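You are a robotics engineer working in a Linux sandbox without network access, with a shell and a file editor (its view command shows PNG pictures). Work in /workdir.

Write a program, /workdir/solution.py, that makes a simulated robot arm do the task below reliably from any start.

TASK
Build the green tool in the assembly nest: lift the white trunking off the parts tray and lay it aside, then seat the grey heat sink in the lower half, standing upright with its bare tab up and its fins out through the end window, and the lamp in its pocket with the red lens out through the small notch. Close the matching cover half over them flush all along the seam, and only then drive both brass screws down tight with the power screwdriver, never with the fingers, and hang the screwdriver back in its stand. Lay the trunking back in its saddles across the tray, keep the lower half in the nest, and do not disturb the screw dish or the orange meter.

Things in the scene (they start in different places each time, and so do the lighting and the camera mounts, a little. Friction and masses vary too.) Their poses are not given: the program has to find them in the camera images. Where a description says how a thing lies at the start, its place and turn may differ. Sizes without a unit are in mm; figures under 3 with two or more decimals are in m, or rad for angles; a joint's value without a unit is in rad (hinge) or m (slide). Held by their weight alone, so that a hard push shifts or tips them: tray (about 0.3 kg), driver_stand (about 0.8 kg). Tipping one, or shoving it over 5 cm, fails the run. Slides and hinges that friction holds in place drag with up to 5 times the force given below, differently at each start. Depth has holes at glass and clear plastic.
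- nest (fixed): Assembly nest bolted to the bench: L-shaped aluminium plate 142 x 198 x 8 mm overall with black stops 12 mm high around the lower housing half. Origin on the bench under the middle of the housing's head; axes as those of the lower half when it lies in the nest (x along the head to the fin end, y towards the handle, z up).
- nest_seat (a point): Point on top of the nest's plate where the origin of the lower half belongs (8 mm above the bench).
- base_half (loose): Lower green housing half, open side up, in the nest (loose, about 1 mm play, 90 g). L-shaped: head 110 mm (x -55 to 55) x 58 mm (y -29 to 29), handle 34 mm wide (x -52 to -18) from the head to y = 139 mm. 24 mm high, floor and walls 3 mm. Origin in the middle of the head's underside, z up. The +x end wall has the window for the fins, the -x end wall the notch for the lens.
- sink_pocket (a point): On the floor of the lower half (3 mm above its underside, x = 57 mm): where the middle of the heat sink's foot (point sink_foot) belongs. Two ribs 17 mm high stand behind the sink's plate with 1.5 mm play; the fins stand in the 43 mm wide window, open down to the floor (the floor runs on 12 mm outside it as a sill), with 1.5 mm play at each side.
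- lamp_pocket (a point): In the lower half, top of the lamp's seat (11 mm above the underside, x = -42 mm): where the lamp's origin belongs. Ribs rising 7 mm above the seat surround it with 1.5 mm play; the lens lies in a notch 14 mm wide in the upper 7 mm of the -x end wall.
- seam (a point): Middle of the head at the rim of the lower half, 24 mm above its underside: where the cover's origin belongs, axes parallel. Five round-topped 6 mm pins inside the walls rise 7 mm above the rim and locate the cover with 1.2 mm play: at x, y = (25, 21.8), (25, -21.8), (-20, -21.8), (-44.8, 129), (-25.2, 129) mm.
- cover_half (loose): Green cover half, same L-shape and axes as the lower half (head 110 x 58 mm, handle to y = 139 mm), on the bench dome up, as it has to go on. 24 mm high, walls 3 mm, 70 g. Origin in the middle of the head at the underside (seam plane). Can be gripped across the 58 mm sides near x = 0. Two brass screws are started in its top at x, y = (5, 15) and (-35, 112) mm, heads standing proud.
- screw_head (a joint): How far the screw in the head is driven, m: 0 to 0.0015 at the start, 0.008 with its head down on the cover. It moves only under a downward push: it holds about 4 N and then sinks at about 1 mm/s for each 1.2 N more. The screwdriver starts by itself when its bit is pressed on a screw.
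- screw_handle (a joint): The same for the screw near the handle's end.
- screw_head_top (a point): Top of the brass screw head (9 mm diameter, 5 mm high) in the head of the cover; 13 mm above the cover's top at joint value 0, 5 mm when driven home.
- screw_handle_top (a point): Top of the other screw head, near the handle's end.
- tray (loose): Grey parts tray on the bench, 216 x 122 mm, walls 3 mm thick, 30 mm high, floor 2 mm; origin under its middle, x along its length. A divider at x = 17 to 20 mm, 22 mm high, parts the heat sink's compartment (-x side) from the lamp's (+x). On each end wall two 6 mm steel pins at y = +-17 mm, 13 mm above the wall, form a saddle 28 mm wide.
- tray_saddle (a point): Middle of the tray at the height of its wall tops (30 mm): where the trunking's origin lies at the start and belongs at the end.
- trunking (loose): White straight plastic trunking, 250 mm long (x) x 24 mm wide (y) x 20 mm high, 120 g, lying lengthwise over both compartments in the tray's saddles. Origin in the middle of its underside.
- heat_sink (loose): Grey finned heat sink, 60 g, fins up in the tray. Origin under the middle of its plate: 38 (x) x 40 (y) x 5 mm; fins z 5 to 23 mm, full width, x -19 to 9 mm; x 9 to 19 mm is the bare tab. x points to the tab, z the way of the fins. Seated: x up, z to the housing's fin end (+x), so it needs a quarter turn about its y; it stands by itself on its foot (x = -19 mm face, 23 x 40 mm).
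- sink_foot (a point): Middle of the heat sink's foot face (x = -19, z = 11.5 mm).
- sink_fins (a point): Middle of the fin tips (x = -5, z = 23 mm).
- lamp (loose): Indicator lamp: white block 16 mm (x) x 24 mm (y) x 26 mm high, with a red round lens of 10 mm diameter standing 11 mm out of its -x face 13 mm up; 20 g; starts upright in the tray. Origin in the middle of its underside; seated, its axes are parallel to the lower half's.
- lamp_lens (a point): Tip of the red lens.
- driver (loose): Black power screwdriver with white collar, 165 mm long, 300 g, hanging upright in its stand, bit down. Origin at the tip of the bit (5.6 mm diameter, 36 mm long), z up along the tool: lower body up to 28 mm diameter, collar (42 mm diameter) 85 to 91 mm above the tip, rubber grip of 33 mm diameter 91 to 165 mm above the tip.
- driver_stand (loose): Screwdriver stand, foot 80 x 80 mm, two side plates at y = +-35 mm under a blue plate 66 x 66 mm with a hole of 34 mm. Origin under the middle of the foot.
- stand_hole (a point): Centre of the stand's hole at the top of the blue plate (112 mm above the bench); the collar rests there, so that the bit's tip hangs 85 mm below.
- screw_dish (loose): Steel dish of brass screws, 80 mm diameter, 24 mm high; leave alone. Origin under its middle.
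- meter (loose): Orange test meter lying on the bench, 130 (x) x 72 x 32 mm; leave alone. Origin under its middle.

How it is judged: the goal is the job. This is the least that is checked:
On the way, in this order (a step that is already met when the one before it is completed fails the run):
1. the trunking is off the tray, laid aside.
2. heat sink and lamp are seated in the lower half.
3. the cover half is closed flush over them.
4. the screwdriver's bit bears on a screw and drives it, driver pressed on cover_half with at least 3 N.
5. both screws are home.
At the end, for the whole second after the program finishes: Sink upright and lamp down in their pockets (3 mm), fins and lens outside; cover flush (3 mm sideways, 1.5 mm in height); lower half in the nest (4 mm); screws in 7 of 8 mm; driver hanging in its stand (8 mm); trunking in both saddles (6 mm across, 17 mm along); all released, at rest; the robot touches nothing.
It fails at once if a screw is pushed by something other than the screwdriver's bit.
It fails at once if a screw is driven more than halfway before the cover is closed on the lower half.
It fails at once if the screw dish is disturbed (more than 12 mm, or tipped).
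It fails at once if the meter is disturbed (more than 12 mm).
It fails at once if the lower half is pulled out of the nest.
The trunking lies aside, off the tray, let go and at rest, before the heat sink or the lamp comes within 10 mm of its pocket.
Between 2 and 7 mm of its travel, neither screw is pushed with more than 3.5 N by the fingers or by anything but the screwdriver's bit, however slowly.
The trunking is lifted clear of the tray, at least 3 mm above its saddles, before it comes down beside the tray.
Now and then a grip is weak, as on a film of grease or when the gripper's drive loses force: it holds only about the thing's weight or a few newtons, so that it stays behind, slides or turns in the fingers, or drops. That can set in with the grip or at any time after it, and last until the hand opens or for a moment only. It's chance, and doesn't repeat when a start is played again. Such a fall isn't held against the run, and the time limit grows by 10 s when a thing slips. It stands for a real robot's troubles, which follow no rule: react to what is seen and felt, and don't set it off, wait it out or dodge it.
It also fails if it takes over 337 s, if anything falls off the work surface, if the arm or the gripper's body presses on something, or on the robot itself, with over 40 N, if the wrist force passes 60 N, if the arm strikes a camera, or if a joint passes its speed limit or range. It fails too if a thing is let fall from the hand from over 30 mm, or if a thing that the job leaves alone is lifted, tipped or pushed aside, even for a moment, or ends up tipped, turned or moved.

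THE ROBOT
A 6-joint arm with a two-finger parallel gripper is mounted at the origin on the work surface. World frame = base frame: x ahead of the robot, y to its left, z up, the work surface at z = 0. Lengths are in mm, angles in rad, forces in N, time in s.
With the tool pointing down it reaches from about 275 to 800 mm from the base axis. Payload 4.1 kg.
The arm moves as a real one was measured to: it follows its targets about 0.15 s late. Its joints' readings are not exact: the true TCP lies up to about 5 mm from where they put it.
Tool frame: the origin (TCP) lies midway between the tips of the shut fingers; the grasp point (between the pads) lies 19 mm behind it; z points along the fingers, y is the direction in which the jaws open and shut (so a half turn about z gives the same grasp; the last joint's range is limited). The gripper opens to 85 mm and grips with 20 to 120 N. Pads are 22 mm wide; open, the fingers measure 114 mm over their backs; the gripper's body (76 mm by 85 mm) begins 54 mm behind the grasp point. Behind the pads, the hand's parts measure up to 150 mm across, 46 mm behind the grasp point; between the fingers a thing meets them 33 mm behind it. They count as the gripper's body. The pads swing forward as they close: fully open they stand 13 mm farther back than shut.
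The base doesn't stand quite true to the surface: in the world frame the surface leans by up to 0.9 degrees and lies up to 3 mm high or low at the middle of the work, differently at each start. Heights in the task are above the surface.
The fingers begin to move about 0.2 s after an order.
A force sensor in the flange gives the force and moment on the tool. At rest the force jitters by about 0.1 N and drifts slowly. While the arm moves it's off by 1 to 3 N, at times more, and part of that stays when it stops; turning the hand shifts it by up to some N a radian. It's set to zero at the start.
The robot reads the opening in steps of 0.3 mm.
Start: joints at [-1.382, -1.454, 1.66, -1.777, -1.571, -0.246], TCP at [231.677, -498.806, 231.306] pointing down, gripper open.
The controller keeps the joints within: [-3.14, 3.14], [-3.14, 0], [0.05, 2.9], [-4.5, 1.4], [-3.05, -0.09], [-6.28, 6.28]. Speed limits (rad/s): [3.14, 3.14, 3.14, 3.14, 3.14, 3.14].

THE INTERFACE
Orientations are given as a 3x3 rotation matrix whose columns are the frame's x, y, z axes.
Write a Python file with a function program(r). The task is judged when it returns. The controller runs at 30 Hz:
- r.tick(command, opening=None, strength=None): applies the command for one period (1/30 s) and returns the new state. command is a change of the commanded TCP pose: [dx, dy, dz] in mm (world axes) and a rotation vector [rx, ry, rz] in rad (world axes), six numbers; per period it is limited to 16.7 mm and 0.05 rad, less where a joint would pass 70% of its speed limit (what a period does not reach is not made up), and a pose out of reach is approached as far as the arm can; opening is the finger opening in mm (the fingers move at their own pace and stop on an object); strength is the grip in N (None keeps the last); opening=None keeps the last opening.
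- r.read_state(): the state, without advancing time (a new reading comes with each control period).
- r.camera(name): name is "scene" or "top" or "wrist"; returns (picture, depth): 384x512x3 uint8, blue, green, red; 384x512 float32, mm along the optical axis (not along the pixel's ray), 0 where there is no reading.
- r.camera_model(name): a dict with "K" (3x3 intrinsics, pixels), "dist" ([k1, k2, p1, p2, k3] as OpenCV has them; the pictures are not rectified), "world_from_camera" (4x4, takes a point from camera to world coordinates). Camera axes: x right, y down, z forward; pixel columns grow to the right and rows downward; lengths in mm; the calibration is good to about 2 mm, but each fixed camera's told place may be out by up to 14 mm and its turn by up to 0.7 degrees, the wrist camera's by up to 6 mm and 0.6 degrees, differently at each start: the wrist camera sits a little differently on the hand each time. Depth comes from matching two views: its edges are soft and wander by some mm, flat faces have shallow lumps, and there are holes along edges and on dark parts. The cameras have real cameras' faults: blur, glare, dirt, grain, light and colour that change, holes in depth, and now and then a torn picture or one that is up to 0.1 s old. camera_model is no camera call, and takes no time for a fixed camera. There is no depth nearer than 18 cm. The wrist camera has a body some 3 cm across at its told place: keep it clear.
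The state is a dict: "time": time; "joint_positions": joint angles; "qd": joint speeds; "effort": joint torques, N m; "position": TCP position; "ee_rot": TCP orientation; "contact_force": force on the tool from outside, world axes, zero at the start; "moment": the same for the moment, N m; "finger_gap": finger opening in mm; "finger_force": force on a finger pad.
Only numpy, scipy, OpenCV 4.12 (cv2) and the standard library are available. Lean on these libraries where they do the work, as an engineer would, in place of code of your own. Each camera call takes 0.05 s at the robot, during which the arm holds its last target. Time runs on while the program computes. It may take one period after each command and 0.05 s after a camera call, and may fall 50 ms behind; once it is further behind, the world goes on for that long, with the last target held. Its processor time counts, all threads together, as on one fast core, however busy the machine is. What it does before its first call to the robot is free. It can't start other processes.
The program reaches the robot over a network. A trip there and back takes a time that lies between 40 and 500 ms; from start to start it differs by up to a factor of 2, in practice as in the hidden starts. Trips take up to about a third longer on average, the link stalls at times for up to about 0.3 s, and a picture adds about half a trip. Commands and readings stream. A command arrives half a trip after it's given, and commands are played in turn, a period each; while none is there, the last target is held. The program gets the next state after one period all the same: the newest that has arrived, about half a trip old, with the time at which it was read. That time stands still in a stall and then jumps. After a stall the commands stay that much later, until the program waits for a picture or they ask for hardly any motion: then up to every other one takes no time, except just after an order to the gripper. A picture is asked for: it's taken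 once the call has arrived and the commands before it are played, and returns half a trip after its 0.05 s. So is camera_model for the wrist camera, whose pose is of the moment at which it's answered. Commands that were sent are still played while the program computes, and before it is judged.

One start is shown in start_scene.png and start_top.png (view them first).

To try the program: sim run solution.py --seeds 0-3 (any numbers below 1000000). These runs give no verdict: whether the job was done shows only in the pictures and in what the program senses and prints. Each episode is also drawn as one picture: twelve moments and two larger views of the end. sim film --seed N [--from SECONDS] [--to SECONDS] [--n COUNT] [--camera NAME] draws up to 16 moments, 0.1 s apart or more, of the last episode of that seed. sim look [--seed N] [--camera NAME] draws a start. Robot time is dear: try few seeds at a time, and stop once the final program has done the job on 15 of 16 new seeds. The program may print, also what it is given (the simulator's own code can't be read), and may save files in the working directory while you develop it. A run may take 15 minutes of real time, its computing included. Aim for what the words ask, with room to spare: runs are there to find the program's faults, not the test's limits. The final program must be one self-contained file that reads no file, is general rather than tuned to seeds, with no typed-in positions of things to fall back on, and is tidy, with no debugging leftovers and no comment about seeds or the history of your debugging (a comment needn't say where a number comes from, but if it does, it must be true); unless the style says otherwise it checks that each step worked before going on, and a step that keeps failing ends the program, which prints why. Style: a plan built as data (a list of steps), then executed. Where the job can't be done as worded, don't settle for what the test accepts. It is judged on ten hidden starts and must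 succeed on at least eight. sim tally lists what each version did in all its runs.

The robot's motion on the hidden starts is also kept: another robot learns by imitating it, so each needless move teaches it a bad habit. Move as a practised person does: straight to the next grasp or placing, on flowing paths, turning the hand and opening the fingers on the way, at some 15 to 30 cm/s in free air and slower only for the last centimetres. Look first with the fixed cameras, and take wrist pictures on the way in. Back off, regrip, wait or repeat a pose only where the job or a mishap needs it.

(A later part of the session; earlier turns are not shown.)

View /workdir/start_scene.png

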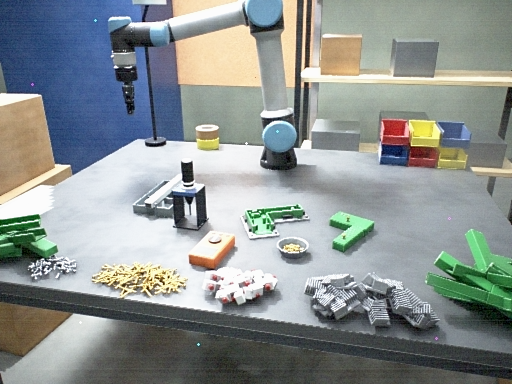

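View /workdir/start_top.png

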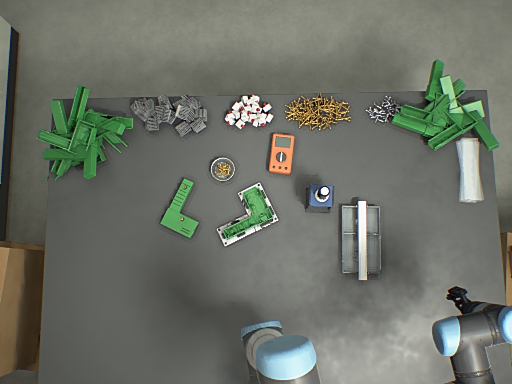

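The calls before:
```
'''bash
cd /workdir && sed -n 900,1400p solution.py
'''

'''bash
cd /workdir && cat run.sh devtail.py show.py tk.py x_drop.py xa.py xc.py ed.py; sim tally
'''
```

```text

    def look(self):
        covered = [(NEST_FOOTPRINT, self.poses[BASE]), (TRAY_FOOTPRINT, self.poses[TRAY])]
        view = self.camera.look(self.arm, self.bench, covered)
        self.bench = view.bench
        view.blockers += [(part.shape, view.tool @ self.in_hand if part is self.held else self.poses[part])
                          for part in self.measured if part not in self.lost]
        return view

    def record(self, part, T):
        """Notes a measured pose. The first sight of a thing also corrects those known from the top camera only."""
        if part not in self.measured and part in self.poses:
            shift = T[:2, 3] - self.poses[part][:2, 3]
            self.top_error += shift * (part is TRUNKING)
            for other in self.poses.keys() - self.measured.keys():
                self.poses[other] = self.bench.frame(self.poses[other][:2, 3] + shift, heading(self.poses[other]),
                                                     other.support)
        self.poses[part], self.measured[part] = T, self.bench

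    def refine(self, view, part, guess, turn=2, slack=None):
        """Fits the edges of a part that lies nearly as guessed. Returns its pose and the quality of the fit."""
        upright = view.bench.frame(guess[:2, 3], heading(guess), view.bench.height(guess[:3, 3]))
        slack = slack or (SHARP_EDGED if part in (BASE, TRAY, COVER) else ON_BENCH)
        return fit_edges(view, part.shape, guess, {0: 4, 1: 4, 5: turn}, slack, upright)

    def find(self, view, part, centre, radius, yaws, support, up=Z, slack=None):
        """Looks for a part by its depth, then its edges. Returns a score, 0 if it is not found, and the pose."""
        rest = np.eye(4) if np.array_equal(up, Z) else resting(part.shape, up)
        matches = match_depth(view, part.shape, rest, support, centre[:2], radius, yaws)
        found = [(0, None)]
        for score, guess in matches:
            if score > max(0.2, max(score for score, _ in matches) - 0.15):
                T, quality = self.refine(view, part, guess, 5 if len(yaws) > 30 else 2, slack)
                found.append(((score + quality) * (quality > FOUND), T))
        return max(found, key=lambda match: match[0])

    def locate(self, view, part, radius=45):
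        """Measures a part that is known, at least roughly, to be in view; tells whether it is there."""
        guess, support, score = self.poses[part], part.support, 0
        if part in self.measured:
            xy, then = guess[:2, 3], self.measured[part]
            guess = view.bench.frame(xy) @ inv(then.frame(xy)) @ guess
            support = view.bench.height(guess[:3, 3])
            T, quality = self.refine(view, part, guess)
            score = quality * (quality > FOUND)
        if not score and guess[2, 2] > 0.999:
            yaws = heading(guess) + np.radians(np.arange(-45, 45, 3) if part is STAND else np.arange(-9, 10, 1.5))
            score, T = self.find(view, part, guess[:, 3], radius, yaws, support)
        if score:
            self.record(part, T)
            view.blockers.append((part.shape, T))
        return score > 0

    def need(self, view, part, radius=45):
        """Like locate, with a second picture if the first is spoilt. Returns the view that was good."""
        if not self.locate(view, part, radius):
            view = self.look()
            if not self.locate(view, part, radius):
                if part.grasps:
                    self.lost[part] = self.poses[part][:3, 3]
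                raise Mishap(f"the {part.name} is not where it should be")
        return view

    def check_hold(self, view):
        """Measures how the held part sits in the fingers. Returns the view that was good.

        How far a part is from the camera shows only vaguely, so that is left as gripped unless it has moved.
        """
        shape, before = self.held.shape, self.in_hand
        for last_try in (False, True):
            expected = view.tool @ before
            T, quality = fit_edges(view, shape, expected, {0: 2, 1: 0.5}, HELD_FAST, view.tool)
            free, better = fit_edges(view, shape, expected, {0: 4, 2: 5, 4: 5}, SLIPPING, view.tool)
            if max(quality, better) < 0.55:
                starts = [view.tool @ twist(np.array([0, 0, z, 0, pitch, 0])) @ before
                          for z in (-12, 0, 12) for pitch in np.arange(-30, 31, 10)]
                free, better = max((fit_edges(view, shape, start, {0: 8, 2: 7, 4: 6}, SLIPPING, view.tool)
                                    for start in starts), key=lambda fit: fit[1])
                better *= better > 0.6
            moved = self.arm.shaken or quality < 0.52 or norm((T - expected)[:3, 3]) > 0.9
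            if better > quality + 0.1 * (not moved) and (moved or norm(untwist(inv(T) @ free)) > 8):
                T, quality = free, better
            if quality > FOUND:
                self.in_hand, self.arm.shaken = inv(view.tool) @ T, False
                slip = untwist(self.in_hand @ inv(before))
                if norm(slip[:3]) > 5 or norm(slip[3:]) > 6:
                    raise BadGrip(f"the {self.held.name} has slid {norm(slip[:3]):.0f} mm and turned "
                                  f"{norm(slip[3:]):.0f} degrees in the fingers")
                return view
            if last_try:
                raise BadGrip(f"the {self.held.name} is not to be seen where it was gripped")
            view = self.look()

    def overlook(self, xy, height):
        """Goes to where the wrist camera has the point in the middle of its picture, and looks."""
        self.go(self.bench.frame(xy, self.arm.command[3], height) @ pose((0.25 * height - 40, 0, 0)) @ DOWN)
        return self.look()

    def recognise(self, view, part, spot):
        """Looks for a part near the spot: first lying flat, on any side, then propped up on something."""
        sides = [up for up, _ in part.rolls] or [Z]
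        supports = {0, part.support} if part.support != 2 else {2 * self.in_tray(spot)}
        found = [self.find(view, part, spot, 110, ALL_YAWS, support, up) for support in supports for up in sides]
        if max(score for score, _ in found) < 1.4 and part not in (DRIVER, LYING_DRIVER):
            points, valid = view.cloud(2)
            points = points[valid & (view.bench.height(points) > 7) & (norm(points[..., :2] - spot, axis=2) < 130)]
            for shape, T in view.blockers[1:]:
                points = points[distance_to(shape, T, points) > 4]
            reach = min(norm(np.ptp(part.shape.corners, axis=0)) * 0.6, 130)
            for plane, middle in flat_patches(points):
                for up in sides:
                    under = view.over(plane.lowered(np.ptp(part.shape.corners @ up)))
                    score, T = self.find(under, part, middle, reach, ALL_YAWS, 0, up, ASKEW)
                    if score and view.bench.height(apply(T, part.shape.corners)).min() > -4:
                        found.append((score - 0.1, T))
        return max(found, key=lambda match: match[0])

    def in_tray(self, xy):
        return outside(TRAY_FOOTPRINT, apply(inv(self.poses[TRAY]), (*xy, 0))[:2]) < 0

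    def search(self, part):
        """Finds a part that has fallen or shifted. Returns the part, or the form in which it has turned up."""
        forms = (DRIVER, LYING_DRIVER) if part is DRIVER else (part,)
        for offset in ((0, 0), (-110, 0), (0, 130), (0, -130), (110, 0)):
            spot = self.lost[part][:2] + offset
            near_stand = norm(spot - self.poses[STAND][:2, 3]) < 180
            view = self.overlook(spot, 140 if part.rolls and not near_stand else 240)
            score, T, form = max(((*self.recognise(view, form, spot), form) for form in forms), key=lambda f: f[0])
            if score > 1.1:
                points, valid = view.cloud(2)
                self.clutter[form] = points[valid][distance_to(form.shape, T, points[valid]) > 7 - 3 * bool(part.rolls)]
                self.record(form, T)
                if form is part:
                    del self.lost[part]
                return form
        raise Mishap(f"the {part.name} cannot be found")

    # Moving

    def clearance(self, tool, gap, load=()):
        driver_in_stand = self.held is not DRIVER and DRIVER not in self.lost
        return clearance(tool, gap, self.poses[STAND], driver_in_stand, load)

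    def go(self, goal, opening=None):
        """Leaves the last place and travels to the goal by the shortest way that keeps clear of the stand."""
        legs, self.way_out = self.way_out, []
        start = coordinates(legs[-1][0], self.arm.command[3]) if legs else self.arm.command
        end = coordinates(goal, start[3])
        load = apply(self.in_hand, self.held.shape.pieces[::3, 0]) if self.held else ()

        def gap(knots):
            samples = np.vstack([np.linspace(a, b, 14) for a, b in zip(knots, knots[1:])])
            return min(self.clearance(from_coordinates(c), max(self.arm.gap, opening or 0), load) for c in samples)

        wanted = min(30, gap([start] * 2) - 4, gap([end] * 2) - 4)
        vias, level = np.linspace(start, end, 5)[1:4], np.zeros((3, 6))
        level[:, 2] = max(start[2], end[2]) - vias[:, 2]
        detours = [np.r_[size * way, 0, 0, 0] for size in (40, 80, 130, 190) for way in (Z, -X, 0.75 * (Z - X))]
        routes = [[start, end], [start, (vias + level)[1], end]]
        routes += [[start, *(vias + level + detour)[::2], end] for detour in detours]
        route = next((knots for knots in routes if gap(knots) >= wanted), None) or max(routes, key=gap)
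        self.arm.travel(legs + [(from_coordinates(c), FAST) for c in route[1:]], opening, len(legs))

    def can_grasp(self, part, grasp, opening):
        tool = self.poses[part] @ grasp
        return (tool[2, 2] < -0.62
                and min(self.clearance(T, opening) for T in (tool, backed_off(tool, part.standoff))) > 4
                and crowding(tool, opening, self.clutter.get(part, np.zeros((0, 3)))) < 12)

    def turning(self, *tools):
        """How far the hand has to turn to take up the poses one after the other."""
        return abs(wrap(np.diff([self.arm.command[3], *map(heading, tools)]))).sum()

    def choose_grasp(self, part, goal):
        """The grasp that suits both where the part lies and its goal with the least turning, or None."""
        if part is DRIVER:
            self.poses[part] = self.facing_hand(self.poses[part])
            return part.grasps[0]
        options = [(self.turning(self.poses[part] @ grasp, goal @ grasp) + rank * part.reluctance, rank)
                   for rank, grasp in enumerate(part.grasps) if self.can_grasp(part, grasp, part.opening)
                   and min(self.clearance(raised(goal @ grasp, h), part.opening) for h in (0, 48)) > 4]
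        return part.grasps[min(options)[1]] if options else None

    def facing_hand(self, T):
        """The pose of a round thing, turned about its axis to match the hand."""
        return T @ pose(turn=(self.arm.command[3] - heading(T)) * Z)

    def pick(self, part, grasp, width, opening):
        """Goes to the part, measures it on the way in and grips it."""
        self.go(backed_off(self.poses[part] @ grasp, part.standoff), opening if TRAY in self.measured else None)
        view = self.look()
        if part is not LYING_DRIVER:
            view = self.need(view, part)
        if TRAY not in self.measured:
            view = self.need(view, TRAY)
            self.camera.depth_scale = 1 - self.bench.height(self.poses[TRAY][:3, 3]) / (view.camera[2, 3] - 30)
        if part is DRIVER:
            self.poses[STAND] = self.bench.frame(self.poses[part][:2, 3], heading(self.poses[STAND]))
            self.need(view, STAND, 5)
            self.poses[part] = self.facing_hand(self.poses[part])
        tool = self.poses[part] @ grasp
        self.way_out = [(backed_off(tool, part.standoff), NEAR)]
        self.arm.travel([(backed_off(tool, 45), FAST * 0.7), (backed_off(tool, 8), NEAR * 0.8), (tool, SLOW)],
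                        opening, limit=14)
        self.arm.settle(2.0)
        self.arm.grip(width, part.strength)
        self.held, self.in_hand = part, inv(grasp)
        self.clutter.pop(part, None)
        heights = self.bench.height(apply(self.poses[part], part.shape.corners))
        if self.poses[part][2, 2] > 0.999 and heights.min() < 3:
            self.lay_at[part] = self.poses[part]
        lift = max(part.carry - heights.min(), 30)
        self.way_out = [(pose(height * self.bench.normal) @ tool, speed)
                        for height, speed in ((12, SLOW * 1.5), (lift, NEAR * 1.3))]

    def lower(self, goal, engages, force):
        """Lowers the held part until it bears. Returns how far above the goal it came to rest."""
        tool, up = goal @ inv(self.in_hand), self.bench.normal
        above = (self.arm.command[:3] - tool[:3, 3]) @ up
        engages = min(engages + 14 * self.arm.shaken, above - 14)
        self.way_out = [(pose(above * up) @ tool, NEAR)]
        self.arm.travel([(pose((engages + 12) * up) @ tool, NEAR), (pose((engages + 2) * up) @ tool, SLOW)], limit=14)
        overrun = 3.5       # a part in a weak grip slides back in the fingers without being felt
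        self.arm.press(-up, engages + 2 + overrun, lambda left: 14 if left > overrun + 1.5 else 4, force)
        height = (self.arm.state["position"] - tool[:3, 3]) @ up
        self.arm.ease(-up)
        return height

    def let_go(self, goal):
        """Opens the fingers round the part, which stays at the goal."""
        part, tool = self.held, self.arm.target
        self.held = None
        self.record(part, goal)
        self.arm.release(self.arm.gap + min(part.opening - part.width, 18))
        top = apply(goal, part.shape.corners)[:, 2].max() - tool[2, 3]
        self.way_out = [(raised(tool, 10), SLOW * 1.5), (raised(tool, max(top, 0) + 22), NEAR * 1.2)]

    def put_down(self, goal, margin):
        """Carries the held part to a place that it is to rest on, and leaves it there."""
        lowest = self.bench.height(apply(goal, self.held.shape.corners)).min()
        self.go(raised(goal, max(self.held.carry - lowest, margin + 20)) @ inv(self.in_hand))
        self.lower(goal, margin, 4.0)
        self.let_go(goal)

    def free_spot(self, boxes, yaw, margin, near):
        xy = self.layout.room(boxes, yaw, margin, near - self.top_error)
        return self.bench.frame(xy + self.top_error, yaw)

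    def set_aside(self, up, near):
        """Puts the small part in the hand on a free spot of the bench, with the given side up."""
        part, grasp = self.held, inv(self.in_hand)
        spot, rest = self.free_spot(np.array([[(-20, 20)] * 3], float), 0, 75, near), resting(part.shape, up)

        def merit(goal):
            tools = [goal @ g for g in (grasp, *part.grasps[:1]) if (goal @ g)[2, 2] < -0.6]
            return min(40, *(self.clearance(T, part.opening) for T in tools)) - self.turning(goal @ grasp)

        self.put_down(max((spot @ pose(turn=yaw * Z) @ rest for yaw in ALL_YAWS[::6]), key=merit), 8)

    def turn_over(self, part):
        """Moves a small part that cannot be taken as it lies into the open, turning a better side up if it can."""
        T, corners = self.poses[part], part.shape.corners[:8] if part is LAMP else part.shape.corners
        up, better = max(part.rolls, key=lambda roll: T[2, :3] @ roll[0])
        options = [(better, np.cross(up, better), 12)] if up @ better == 0 else []
        options += [(up, jaws, np.ptp(corners @ up) - depth) for depth in (12, 7) for jaws in (Y, Z, X)
                    if jaws @ up == 0]
        for next_up, jaws, floor in options:
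            tcp, outward = (corners.min(0) + corners.max(0)) / 2 - 8 * unit(up + next_up), unit(up + next_up)
            while min(tcp @ side - (corners @ side).min() for side in (up, next_up)) < floor:
                tcp = tcp + 0.5 * outward
            width = np.ptp(corners @ jaws)
            grasps = sorted(either_way(tool_pose(tcp, -outward, jaws)), key=lambda g: self.turning(T @ g))
            for grasp, spare in [(grasp, spare) for spare in (14, 7) for grasp in grasps]:
                if self.can_grasp(part, grasp, width + spare):
                    self.pick(part, grasp, width, width + spare)
                    return self.set_aside(next_up, T[:2, 3])
        raise Mishap(f"there is no room for the fingers round the {part.name}")

    def stand_up(self, part):
        """Takes the fallen screwdriver from the bench and hangs it in its stand."""
        grasp = next((grasp for grasp in part.grasps if self.can_grasp(part, grasp, part.opening)), None)
        if grasp is None:
            raise Mishap(f"there is no room for the fingers round the {part.name}")
        self.pick(part, grasp, part.width, part.opening)
        goals = [self.poses[STAND] @ HOLE.place @ pose(turn=yaw * Z) for yaw in ALL_YAWS[::6]]
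        goal = min(goals, key=lambda goal: self.turning(goal @ grasp)
                   + 9 * (self.clearance(raised(goal @ grasp, part.carry), part.opening) < 0))
        self.put_down(goal, 30)
        del self.measured[part], self.poses[part], self.lost[DRIVER]
        self.record(DRIVER, goal)
        self.way_out.append((raised(self.way_out[-1][0], 45), NEAR))

    def take(self, part, goal):
        """Gets the part into the hand with a grasp that suits the goal."""
        for _ in range(4):
            if self.held is part:
                return
            if part in self.lost and self.search(part) is LYING_DRIVER:
                self.stand_up(LYING_DRIVER)
            grasp = self.choose_grasp(part, goal)
            if grasp is not None:
                self.pick(part, grasp, part.width, part.opening)
            elif part.rolls:
                self.turn_over(part)
            else:
                self.pick(part, min(part.grasps, key=lambda g: -self.clearance(self.poses[part] @ g, part.opening)),
                          part.width, part.opening - 10)
        if self.held is not part:
            raise Mishap(f"the {part.name} cannot be grasped as it lies")

    def recover(self, mishap):
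        """Makes the hand ready to try again."""
        part = self.held
        if part and not self.arm.holding:
            self.held, self.way_out = None, [(raised(self.arm.target, 25), NEAR)]
            self.arm.release(part.opening)
            now, before = (apply(T, part.shape.corners.mean(0)) for T in (self.arm.tool @ self.in_hand, self.poses[part]))
            if norm((now - before)[:2]) > 20 or part is LYING_DRIVER:
                self.lost[DRIVER if part is LYING_DRIVER else part] = now
        elif part is DRIVER and isinstance(mishap, BadGrip):
            self.put_down(self.goal_of(part, HOLE), 30)
        elif part and part.rolls and isinstance(mishap, BadGrip):
            self.set_aside(max((up for up, _ in part.rolls), key=lambda up: -self.in_hand[2, :3] @ up + 0.15 * up[0]),
                           self.arm.command[:2])
        elif part and isinstance(mishap, BadGrip):
            self.put_down(self.lay_at[part], 15)
        elif not part and (self.arm.state["finger_force"] > 0.5 or self.arm.gap < 15):
            self.arm.release(min(self.arm.gap + 20, 85))

    # Steps

    def lay_aside(self, part):
        """Takes the trunking off the tray, lays it on the bench and checks that it lies there."""
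        if part in self.lost:
            self.search(part)
        if not self.lies_clear(part):
            self.take(part, self.poses[part])
            self.put_down(self.free_spot(part.shape.boxes, heading(self.poses[part]), 36, self.poses[TRAY][:2, 3]), 5)
        self.tray_view = self.overlook(self.poses[TRAY][:2, 3] - (15, 0), 130)
        if norm((self.poses[part] - self.poses[TRAY])[:2, 3]) < 150:
            self.tray_view = self.need(self.tray_view, part)
        if not self.lies_clear(part):
            raise Mishap(f"the {part.name} does not lie free on the bench")
        self.layout.taken |= self.distance_on_map(part) < 0

    def distance_on_map(self, part):
        return self.layout.footprint(part.shape.solid, pose((*-self.top_error, 0)) @ self.poses[part])

    def lies_clear(self, part):
        flat = self.bench.height(apply(self.poses[part], part.shape.corners)).max() < np.ptp(part.shape.corners[:, 2]) + 5
        return flat and not self.layout.taken[self.distance_on_map(part) < 15].any()

    def find_in_tray(self, *parts):
        view, self.tray_view = self.tray_view or self.look(), None
        view = self.need(view, TRAY)
        for part in parts:
            score, T = self.find(view, part, self.poses[TRAY][:, 3], 100, ALL_YAWS, part.support)
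            if score:
                self.record(part, T)
            else:
                self.lost[part] = self.poses[TRAY][:3, 3]

    def goal_of(self, part, seat):
        goal = self.poses[seat.host] @ seat.place
        if part is DRIVER:
            return self.facing_hand(goal)
        if part is TRUNKING and goal[:3, 0] @ self.poses[part][:3, 0] < 0:
            return goal @ HALF_TURN
        return goal

    def insert(self, part, seat):
        """Takes a part, puts it in its seat and checks that it sits there."""
        if part in self.lost and part is not DRIVER:
            self.search(part)
        self.take(part, self.goal_of(part, seat))
        for last_try in (False, False, True):
            self.go(raised(self.goal_of(part, seat), seat.hover) @ inv(self.in_hand))
            view = self.check_hold(self.look())
            if part is not COVER:
                self.need(view, seat.host)
            height = self.lower(self.goal_of(part, seat), seat.engages, seat.force)
            if height < 2.5:
                break
            if last_try:
                raise BadGrip(f"the {part.name} catches {height:.1f} mm above its seat")
        self.let_go(self.goal_of(part, seat))
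        self.go(raised(self.arm.target, seat.hover if part is SINK else 78))
        self.confirm(part, seat)

    def confirm(self, part, seat):
        """Checks by picture and depth that a part sits in its seat."""
        for last_try in (False, True):
            view = self.look()
            if part is not COVER:
                self.locate(view, seat.host)
            goal, axes = self.goal_of(part, seat), self.poses[seat.host][:3, :3]
            frame, levelled = pose(goal[:3, 3], axes), level_by_depth(view, part.shape, goal)
            if levelled is None:
                T, quality = fit_edges(view, part.shape, goal, {0: 4, 1: 3, 2: 5}, (3, 3, 3, 2, 2, 5), frame)
            else:
                T, quality = fit_edges(view, part.shape, levelled, {0: 4, 1: 4, 5: 1 + seat.tolerance[3] / 2},
                                       (3, 3, 0.05, 0.05, 0.05, 5), frame)
            error = np.r_[(T[:3, 3] - goal[:3, 3]) @ axes, norm(untwist(inv(goal) @ T)[3:])]
            if quality > FOUND:
                self.record(part, T)
                if (abs(error) < seat.tolerance).all():
                    return
            if last_try:
                raise Mishap(f"the {part.name} does not sit in its place")

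    def drive(self, screw):
        """Presses the screwdriver's bit on a screw until its head is down on the cover."""
        self.take(DRIVER, self.poses[DRIVER])

        def home():
            top = self.poses[COVER] @ pose((*SCREWS[screw], COVER_TOP + SCREW_HOME))
            return self.facing_hand(top) @ inv(self.in_hand)

        stroke = SCREW_PROUD - SCREW_HOME
        self.go(raised(home(), stroke + 36))
        self.need(self.check_hold(self.look()), COVER)
        tool, up = home(), self.bench.normal
        self.way_out = [(pose(5 * up) @ tool, SLOW * 0.7), (pose((stroke + 22) * up) @ tool, NEAR)]
        self.arm.travel([(pose((stroke + 12) * up) @ tool, NEAR), (pose((stroke + 2) * up) @ tool, SLOW)], limit=14)
        overrun = 6.0
        tight = self.arm.press(-up, stroke + 2 + overrun, lambda left: 4.5 if left > overrun - 1 else 2.5, TIGHT)
        height = (self.arm.state["position"] - tool[:3, 3]) @ up
        self.arm.ease(-up)
        if not tight:
            raise BadGrip(f"the {screw} screw did not come tight")
        if not -3 < height < 0.8:
            raise Mishap(f"the screwdriver stopped {height:+.1f} mm from where the {screw} screw is home")
        return height


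@dataclass(frozen=True)
class Step:
    name: str
    skill: object
    arguments: tuple = ()


PLAN = [
    Step("survey the bench", Cell.survey),
    Step("lay the trunking aside", Cell.lay_aside, (TRUNKING,)),
    Step("find the parts in the tray", Cell.find_in_tray, (SINK, LAMP)),
    Step("seat the heat sink", Cell.insert, (SINK, SINK_POCKET)),
    Step("seat the lamp", Cell.insert, (LAMP, LAMP_POCKET)),
    Step("close the cover", Cell.insert, (COVER, SEAM)),
    Step("drive the screw in the head", Cell.drive, ("head",)),
    Step("drive the screw in the handle", Cell.drive, ("handle",)),
    Step("hang up the screwdriver", Cell.insert, (DRIVER, HOLE)),
    Step("lay the trunking back", Cell.insert, (TRUNKING, SADDLES)),
]
ATTEMPTS = 5


def execute(cell, step):
    """Carries out a step, recovering from mishaps; tells whether it worked."""
    trouble = None
    for _ in range(ATTEMPTS):
        try:
            if trouble:
                cell.recover(trouble)
            step.skill(cell, *step.arguments)
            print(f"{cell.arm.state['time']:6.1f} s  done: {step.name}")
            return True
        except Mishap as mishap:
            trouble = mishap
            print(f"{cell.arm.state['time']:6.1f} s  {step.name}: {mishap}")
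    return False


def program(r):
    cell = Cell(r)
    for step in PLAN:
        if not execute(cell, step):
            print(f"Stopped: could not {step.name} in {ATTEMPTS} attempts.")
            return
    print("The tool is assembled.")
```

```text
#!/bin/bash
# usage: run.sh seeds [extra.py]
cat solution.py devtail.py $2 > dev_$1.py; sim run dev_$1.py --seeds $1; rm dev_$1.py

# ---- development wrapper
import pickle,os,traceback,time as _time
np.set_printoptions(precision=2,suppress=True,linewidth=170)
LOG=dict(views=[],fits=[],ticks=[],ev=[]);_C=[None]
_names={id(p.shape):p.name for p in (BASE,TRAY,STAND,TRUNKING,SINK,LAMP,COVER,DRIVER,LYING_DRIVER)}
def _now():return _C[0].arm.state['time'] if _C[0] else 0
def _ev(*a):
    LOG['ev'].append(f"{_now():6.1f} "+" ".join(str(x) for x in a))
_vi=View.__init__
def _vinit(s,p,d,l,c):
    _vi(s,p,d,l,c);s.k=len(LOG['views']);LOG['views'].append(dict(im=p,d=d,m=dict(K=l.K,dist=l.dist),t=_now(),camera=c))
View.__init__=_vinit
_lk=WristCamera.look
def _look(s,*a):
    v=_lk(s,*a);LOG['views'][v.k].update(camera=v.camera,tool=v.tool,bench=v.bench.coefficients,gap=a[0].gap,told=s.told)
    _ev('look',v.k,'tcp',v.tool[:3,3],'normal',np.degrees(v.bench.normal[:2]),'z0',round(-v.bench.height(v.tool[:3,3]*[1,1,0]),1),'tilt',np.degrees(s.tilt),'shift',s.shift[[0,1,2,5]]);return v
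WristCamera.look=_look
_fe=fit_edges
def fit_edges(view,shape,guess,search,slack,frame=None,**k):
    T,q=_fe(view,shape,guess,search,slack,frame,**k);n=_names.get(id(shape),'pads');f=guess if frame is None else frame
    LOG['fits'].append(dict(k=view.k,name=n,guess=guess,T=T,q=q,search=search,slack=slack,frame=frame,camera=view.camera,bl=[(_names.get(id(s),'hand'),t) for s,t in view.blockers]))
    _ev('   fit',n,f'q={q:.2f}','moved',untwist(inv(f)@T@inv(guess)@f),'at',T[:3,3],round(np.degrees(heading(T)),1));return T,q
_md=match_depth
def match_depth(*a,**k):
    o=_md(*a,**k);_ev('   depth',_names.get(id(a[1])),np.round([m[0] for m in o],2),'up',a[2][2,:3]);return o
_tk=Arm.tick
def _tick(s,*a,**k):
    try:_tk(s,*a,**k)
    finally:
        t=s.state;LOG['ticks'].append(np.r_[t['time'],s.command,t['position'],t['contact_force'],t['finger_gap'],t['finger_force'],t['moment'],t['joint_positions']])
Arm.tick=_tick
def _wrap(cls,n):
    f=getattr(cls,n)
    def g(s,*a,**k):
        o=f(s,*a,**k);_ev(n,'->',o if np.ndim(o)==0 and not isinstance(o,View) else '', 'gap',round(_C[0].arm.gap,1));return o
    setattr(cls,n,g)
for _c,_n in ((Cell,'lower'),(Arm,'grip'),(Arm,'press'),(Arm,'release'),(Cell,'go'),(Cell,'turn_over'),(Cell,'recover'),(Cell,'drive')):_wrap(_c,_n)
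_ci=Cell.__init__
def _cinit(s,r):_ci(s,r);_C[0]=s
Cell.__init__=_cinit
_prog=program
def program(r):
    t0=_time.time()
    try:_prog(r)
    except Exception:traceback.print_exc();print(traceback.format_exc())
    finally:
        LOG['ticks']=np.array(LOG['ticks']);tag=f"{int(_time.time())%100000}_{os.getpid()%1000}_{int(LOG['views'][0]['im'].sum())%1000}"
        for V in LOG['views']:V['d']=(np.minimum(V['d'],3000)*20).astype(np.uint16);V['m']=dict(V['m'])
        del LOG['views'][64:]
        pickle.dump(LOG,open(f'/workdir/data/r_{tag}.pkl','wb'));print('log',tag,'real',round(_time.time()-t0))
import sys,pickle,glob,numpy as np,cv2
from solution import *
import solution
np.set_printoptions(precision=2,suppress=True,linewidth=170)
SH={p.name:p.shape for p in (BASE,TRAY,STAND,TRUNKING,SINK,LAMP,COVER,DRIVER,LYING_DRIVER)}
def load(tag):return pickle.load(open(glob.glob(f'data/r_{tag}*')[0],'rb'))
_L={}
def view(L,k):
    V=L['views'][k];key=V['m']['K'][0,0]
    if key not in _L:_L[key]=Lens(V['m'])
    v=View(V['im'],V['d'].astype(np.float32)/(20 if V['d'].dtype==np.uint16 else 1),_L[key],V['camera'])
    if 'tool' in V:v.tool=V['tool'];v.bench=Plane(V['bench']);v.gap=V['gap'];v.blockers=[(hand_shape(V['gap']),V['tool'])]
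    return v
def blockers(v,f):return [(hand_shape(v.gap) if n=='hand' else SH[n],T) for n,T in f['bl']]
def draw(v,items,f=2,crop=None,gamma=.8):
    im=cv2.resize((255*(v.picture/255)**gamma).astype(np.uint8),None,fx=f,fy=f,interpolation=cv2.INTER_CUBIC)
    for s,T,bl in items:
        p=apply(T,s.edges_from(apply(inv(T),v.camera[:3,3])));p=p[v.visible(p,[(s,T)]+[b for b in bl if b[0] is not s])]
        for a,b in (v.project(p)+.5)*f-.5:
            a,b=a*.75+b*.25,a*.25+b*.75
            cv2.line(im,tuple(np.rint(a*16).astype(int)),tuple(np.rint(b*16).astype(int)),(0,0,255),1,cv2.LINE_AA,4)
    return im[crop[1]*f:crop[3]*f,crop[0]*f:crop[2]*f] if crop else im
def tile(ims,n):
    ims=ims+[ims[0]*0]*(-len(ims)%n);return np.vstack([np.hstack(ims[i:i+n]) for i in range(0,len(ims),n)])
if __name__=='__main__':
    L=load(sys.argv[1])
    if len(sys.argv)==2:print('\n'.join(L['ev']));sys.exit()
    ims=[];ks=[int(k) for k in sys.argv[3:]];mode=sys.argv[2]
    for k in ks:
        v=view(L,k);it={f['name']:(SH[f['name']],f['T'],blockers(v,f)) for f in L['fits'] if f['k']==k and f['name']!='pads'}
        im=draw(v,it.values(),*{'s':(1,None),'m':(2,(90,40,440,370)),'z':(4,(190,150,390,350))}[mode]);cv2.putText(im,str(k),(5,20),0,.7,(0,255,255),2);ims.append(im)
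    cv2.imwrite('m.png',tile(ims,min(len(ims),{'s':4,'m':3,'z':2}[mode])))
from show import *
L=load(sys.argv[1]);a,b=float(sys.argv[2]),float(sys.argv[3]);n=int(sys.argv[4]) if len(sys.argv)>4 else 4
K=L['ticks'];K=K[(K[:,0]>a)&(K[:,0]<b)][::n]
for k in K:print(f"{k[0]:.2f} z={k[9]:.2f} lag",k[1:4]-k[7:10],'F',k[10:13].round(1),f"gap {k[13]:.1f} ff {k[14]:.0f}",'M',k[15:18])
_tk2=Arm.tick;_st=dict(n=0,start=None,part=None,done=set())
def _tick2(s,command=None,**k):
    c=_C[0]
    if c and c.held and s.holding:
        if _st['part'] is not c.held:_st.update(part=c.held,start=s.command[:2].copy())
        rule=DROPS.get(c.held)
        if rule and c.held not in _st['done']:
            p=s.state['position'][:2]
            if (norm(p-_st['start'])>rule if rule>0 else norm(p-c.poses[BASE][:2,3])<-rule):
                _st['done'].add(c.held);_st['n']=9;k['opening']=s.gap+8;_ev('XX DROP',c.held.name,s.state['position'])
    if _st['n']:
        _st['n']-=1
        if not _st['n']:k['opening']=0
    _tk2(s,command,**k)
Arm.tick=_tick2
_tk2=Arm.tick;_st=dict(n=0,start=None,part=None,done=set())
def _tick2(s,command=None,**k):
    c=_C[0]
    if c and c.held and s.holding:
        if _st['part'] is not c.held:_st.update(part=c.held,start=s.command[:2].copy())
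        rule=DROPS.get(c.held)
        if rule and c.held not in _st['done']:
            p=s.state['position'][:2]
            if (norm(p-_st['start'])>rule if rule>0 else norm(p-c.poses[BASE][:2,3])<-rule):
                _st['done'].add(c.held);_st['n']=9;k['opening']=s.gap+8;_ev('XX DROP',c.held.name,s.state['position'])
    if _st['n']:
        _st['n']-=1
        if not _st['n']:k['opening']=0
    _tk2(s,command,**k)
Arm.tick=_tick2
DROPS={TRUNKING:3,SINK:60,LAMP:60};del PLAN[5:]
_tk2=Arm.tick;_st=dict(n=0,start=None,part=None,done=set())
def _tick2(s,command=None,**k):
    c=_C[0]
    if c and c.held and s.holding:
        if _st['part'] is not c.held:_st.update(part=c.held,start=s.command[:2].copy())
        rule=DROPS.get(c.held)
        if rule and c.held not in _st['done']:
            p=s.state['position'][:2]
            if (norm(p-_st['start'])>rule if rule>0 else norm(p-c.poses[BASE][:2,3])<-rule):
                _st['done'].add(c.held);_st['n']=9;k['opening']=s.gap+8;_ev('XX DROP',c.held.name,s.state['position'])
    if _st['n']:
        _st['n']-=1
        if not _st['n']:k['opening']=0
    _tk2(s,command,**k)
Arm.tick=_tick2
DROPS={DRIVER:70}
def _t(c):
    if TRAY not in c.measured:c.measured[TRAY]=c.bench
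    c.take(DRIVER,c.poses[DRIVER]);c.go(raised(c.facing_hand(c.poses[BASE]),110)@pose((-80,0,0))@inv(c.in_hand));c.check_hold(c.look())
def _u(c):
    c.need(c.overlook(c.poses[BASE][:2,3],230),BASE)
PLAN[1:]=[Step('u',_u),Step('t',_t),PLAN[8]]
s=open('solution.py').read()
def rep(a,b):
    global s
    assert s.count(a)==1,(s.count(a),a)
    s=s.replace(a,b)
def between(a,b,new):
    global s
    i=s.index(a);j=s.index(b,i);s=s[:i]+new+s[j:]
def save():open('solution.py','w').write(s)
version 1, probe0.py: 8 runs, on seeds 1-8; peak wrist force 0 N, highest fall 0 mm, largest shift of a thing to be left alone 0 mm
version 2, probe1.py: 1 runs, on seeds 4; peak wrist force 11 N, highest fall 0 mm, largest shift of a thing to be left alone 0 mm
version 3, probe2.py: 4 runs, on seeds 11-14; peak wrist force 1 N, highest fall 0 mm, largest shift of a thing to be left alone 0 mm
version 4, dev_1-2.py: 2 runs, on seeds 1-2; peak wrist force 16 N, highest fall 38 mm, largest shift of a thing to be left alone 0 mm
version 5, dev_3-5.py: 3 runs, on seeds 3-5; peak wrist force 11 N, highest fall 0 mm, largest shift of a thing to be left alone 0 mm
version 6, dev_3-5.py: 3 runs, on seeds 3-5; peak wrist force 24 N, highest fall 0 mm, largest shift of a thing to be left alone 0 mm
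version 7, dev_5-8.py: 4 runs, on seeds 5-8; peak wrist force 37 N, highest fall 0 mm, largest shift of a thing to be left alone 0 mm
version 8, dev_15-16.py: 2 runs, on seeds 15-16; peak wrist force 4 N, highest fall 118 mm, largest shift of a thing to be left alone 0 mm
version 9, dev_9-10.py: 2 runs, on seeds 9-10; peak wrist force 20 N, highest fall 104 mm, largest shift of a thing to be left alone 0 mm
The program as it stands hasn't run.
```

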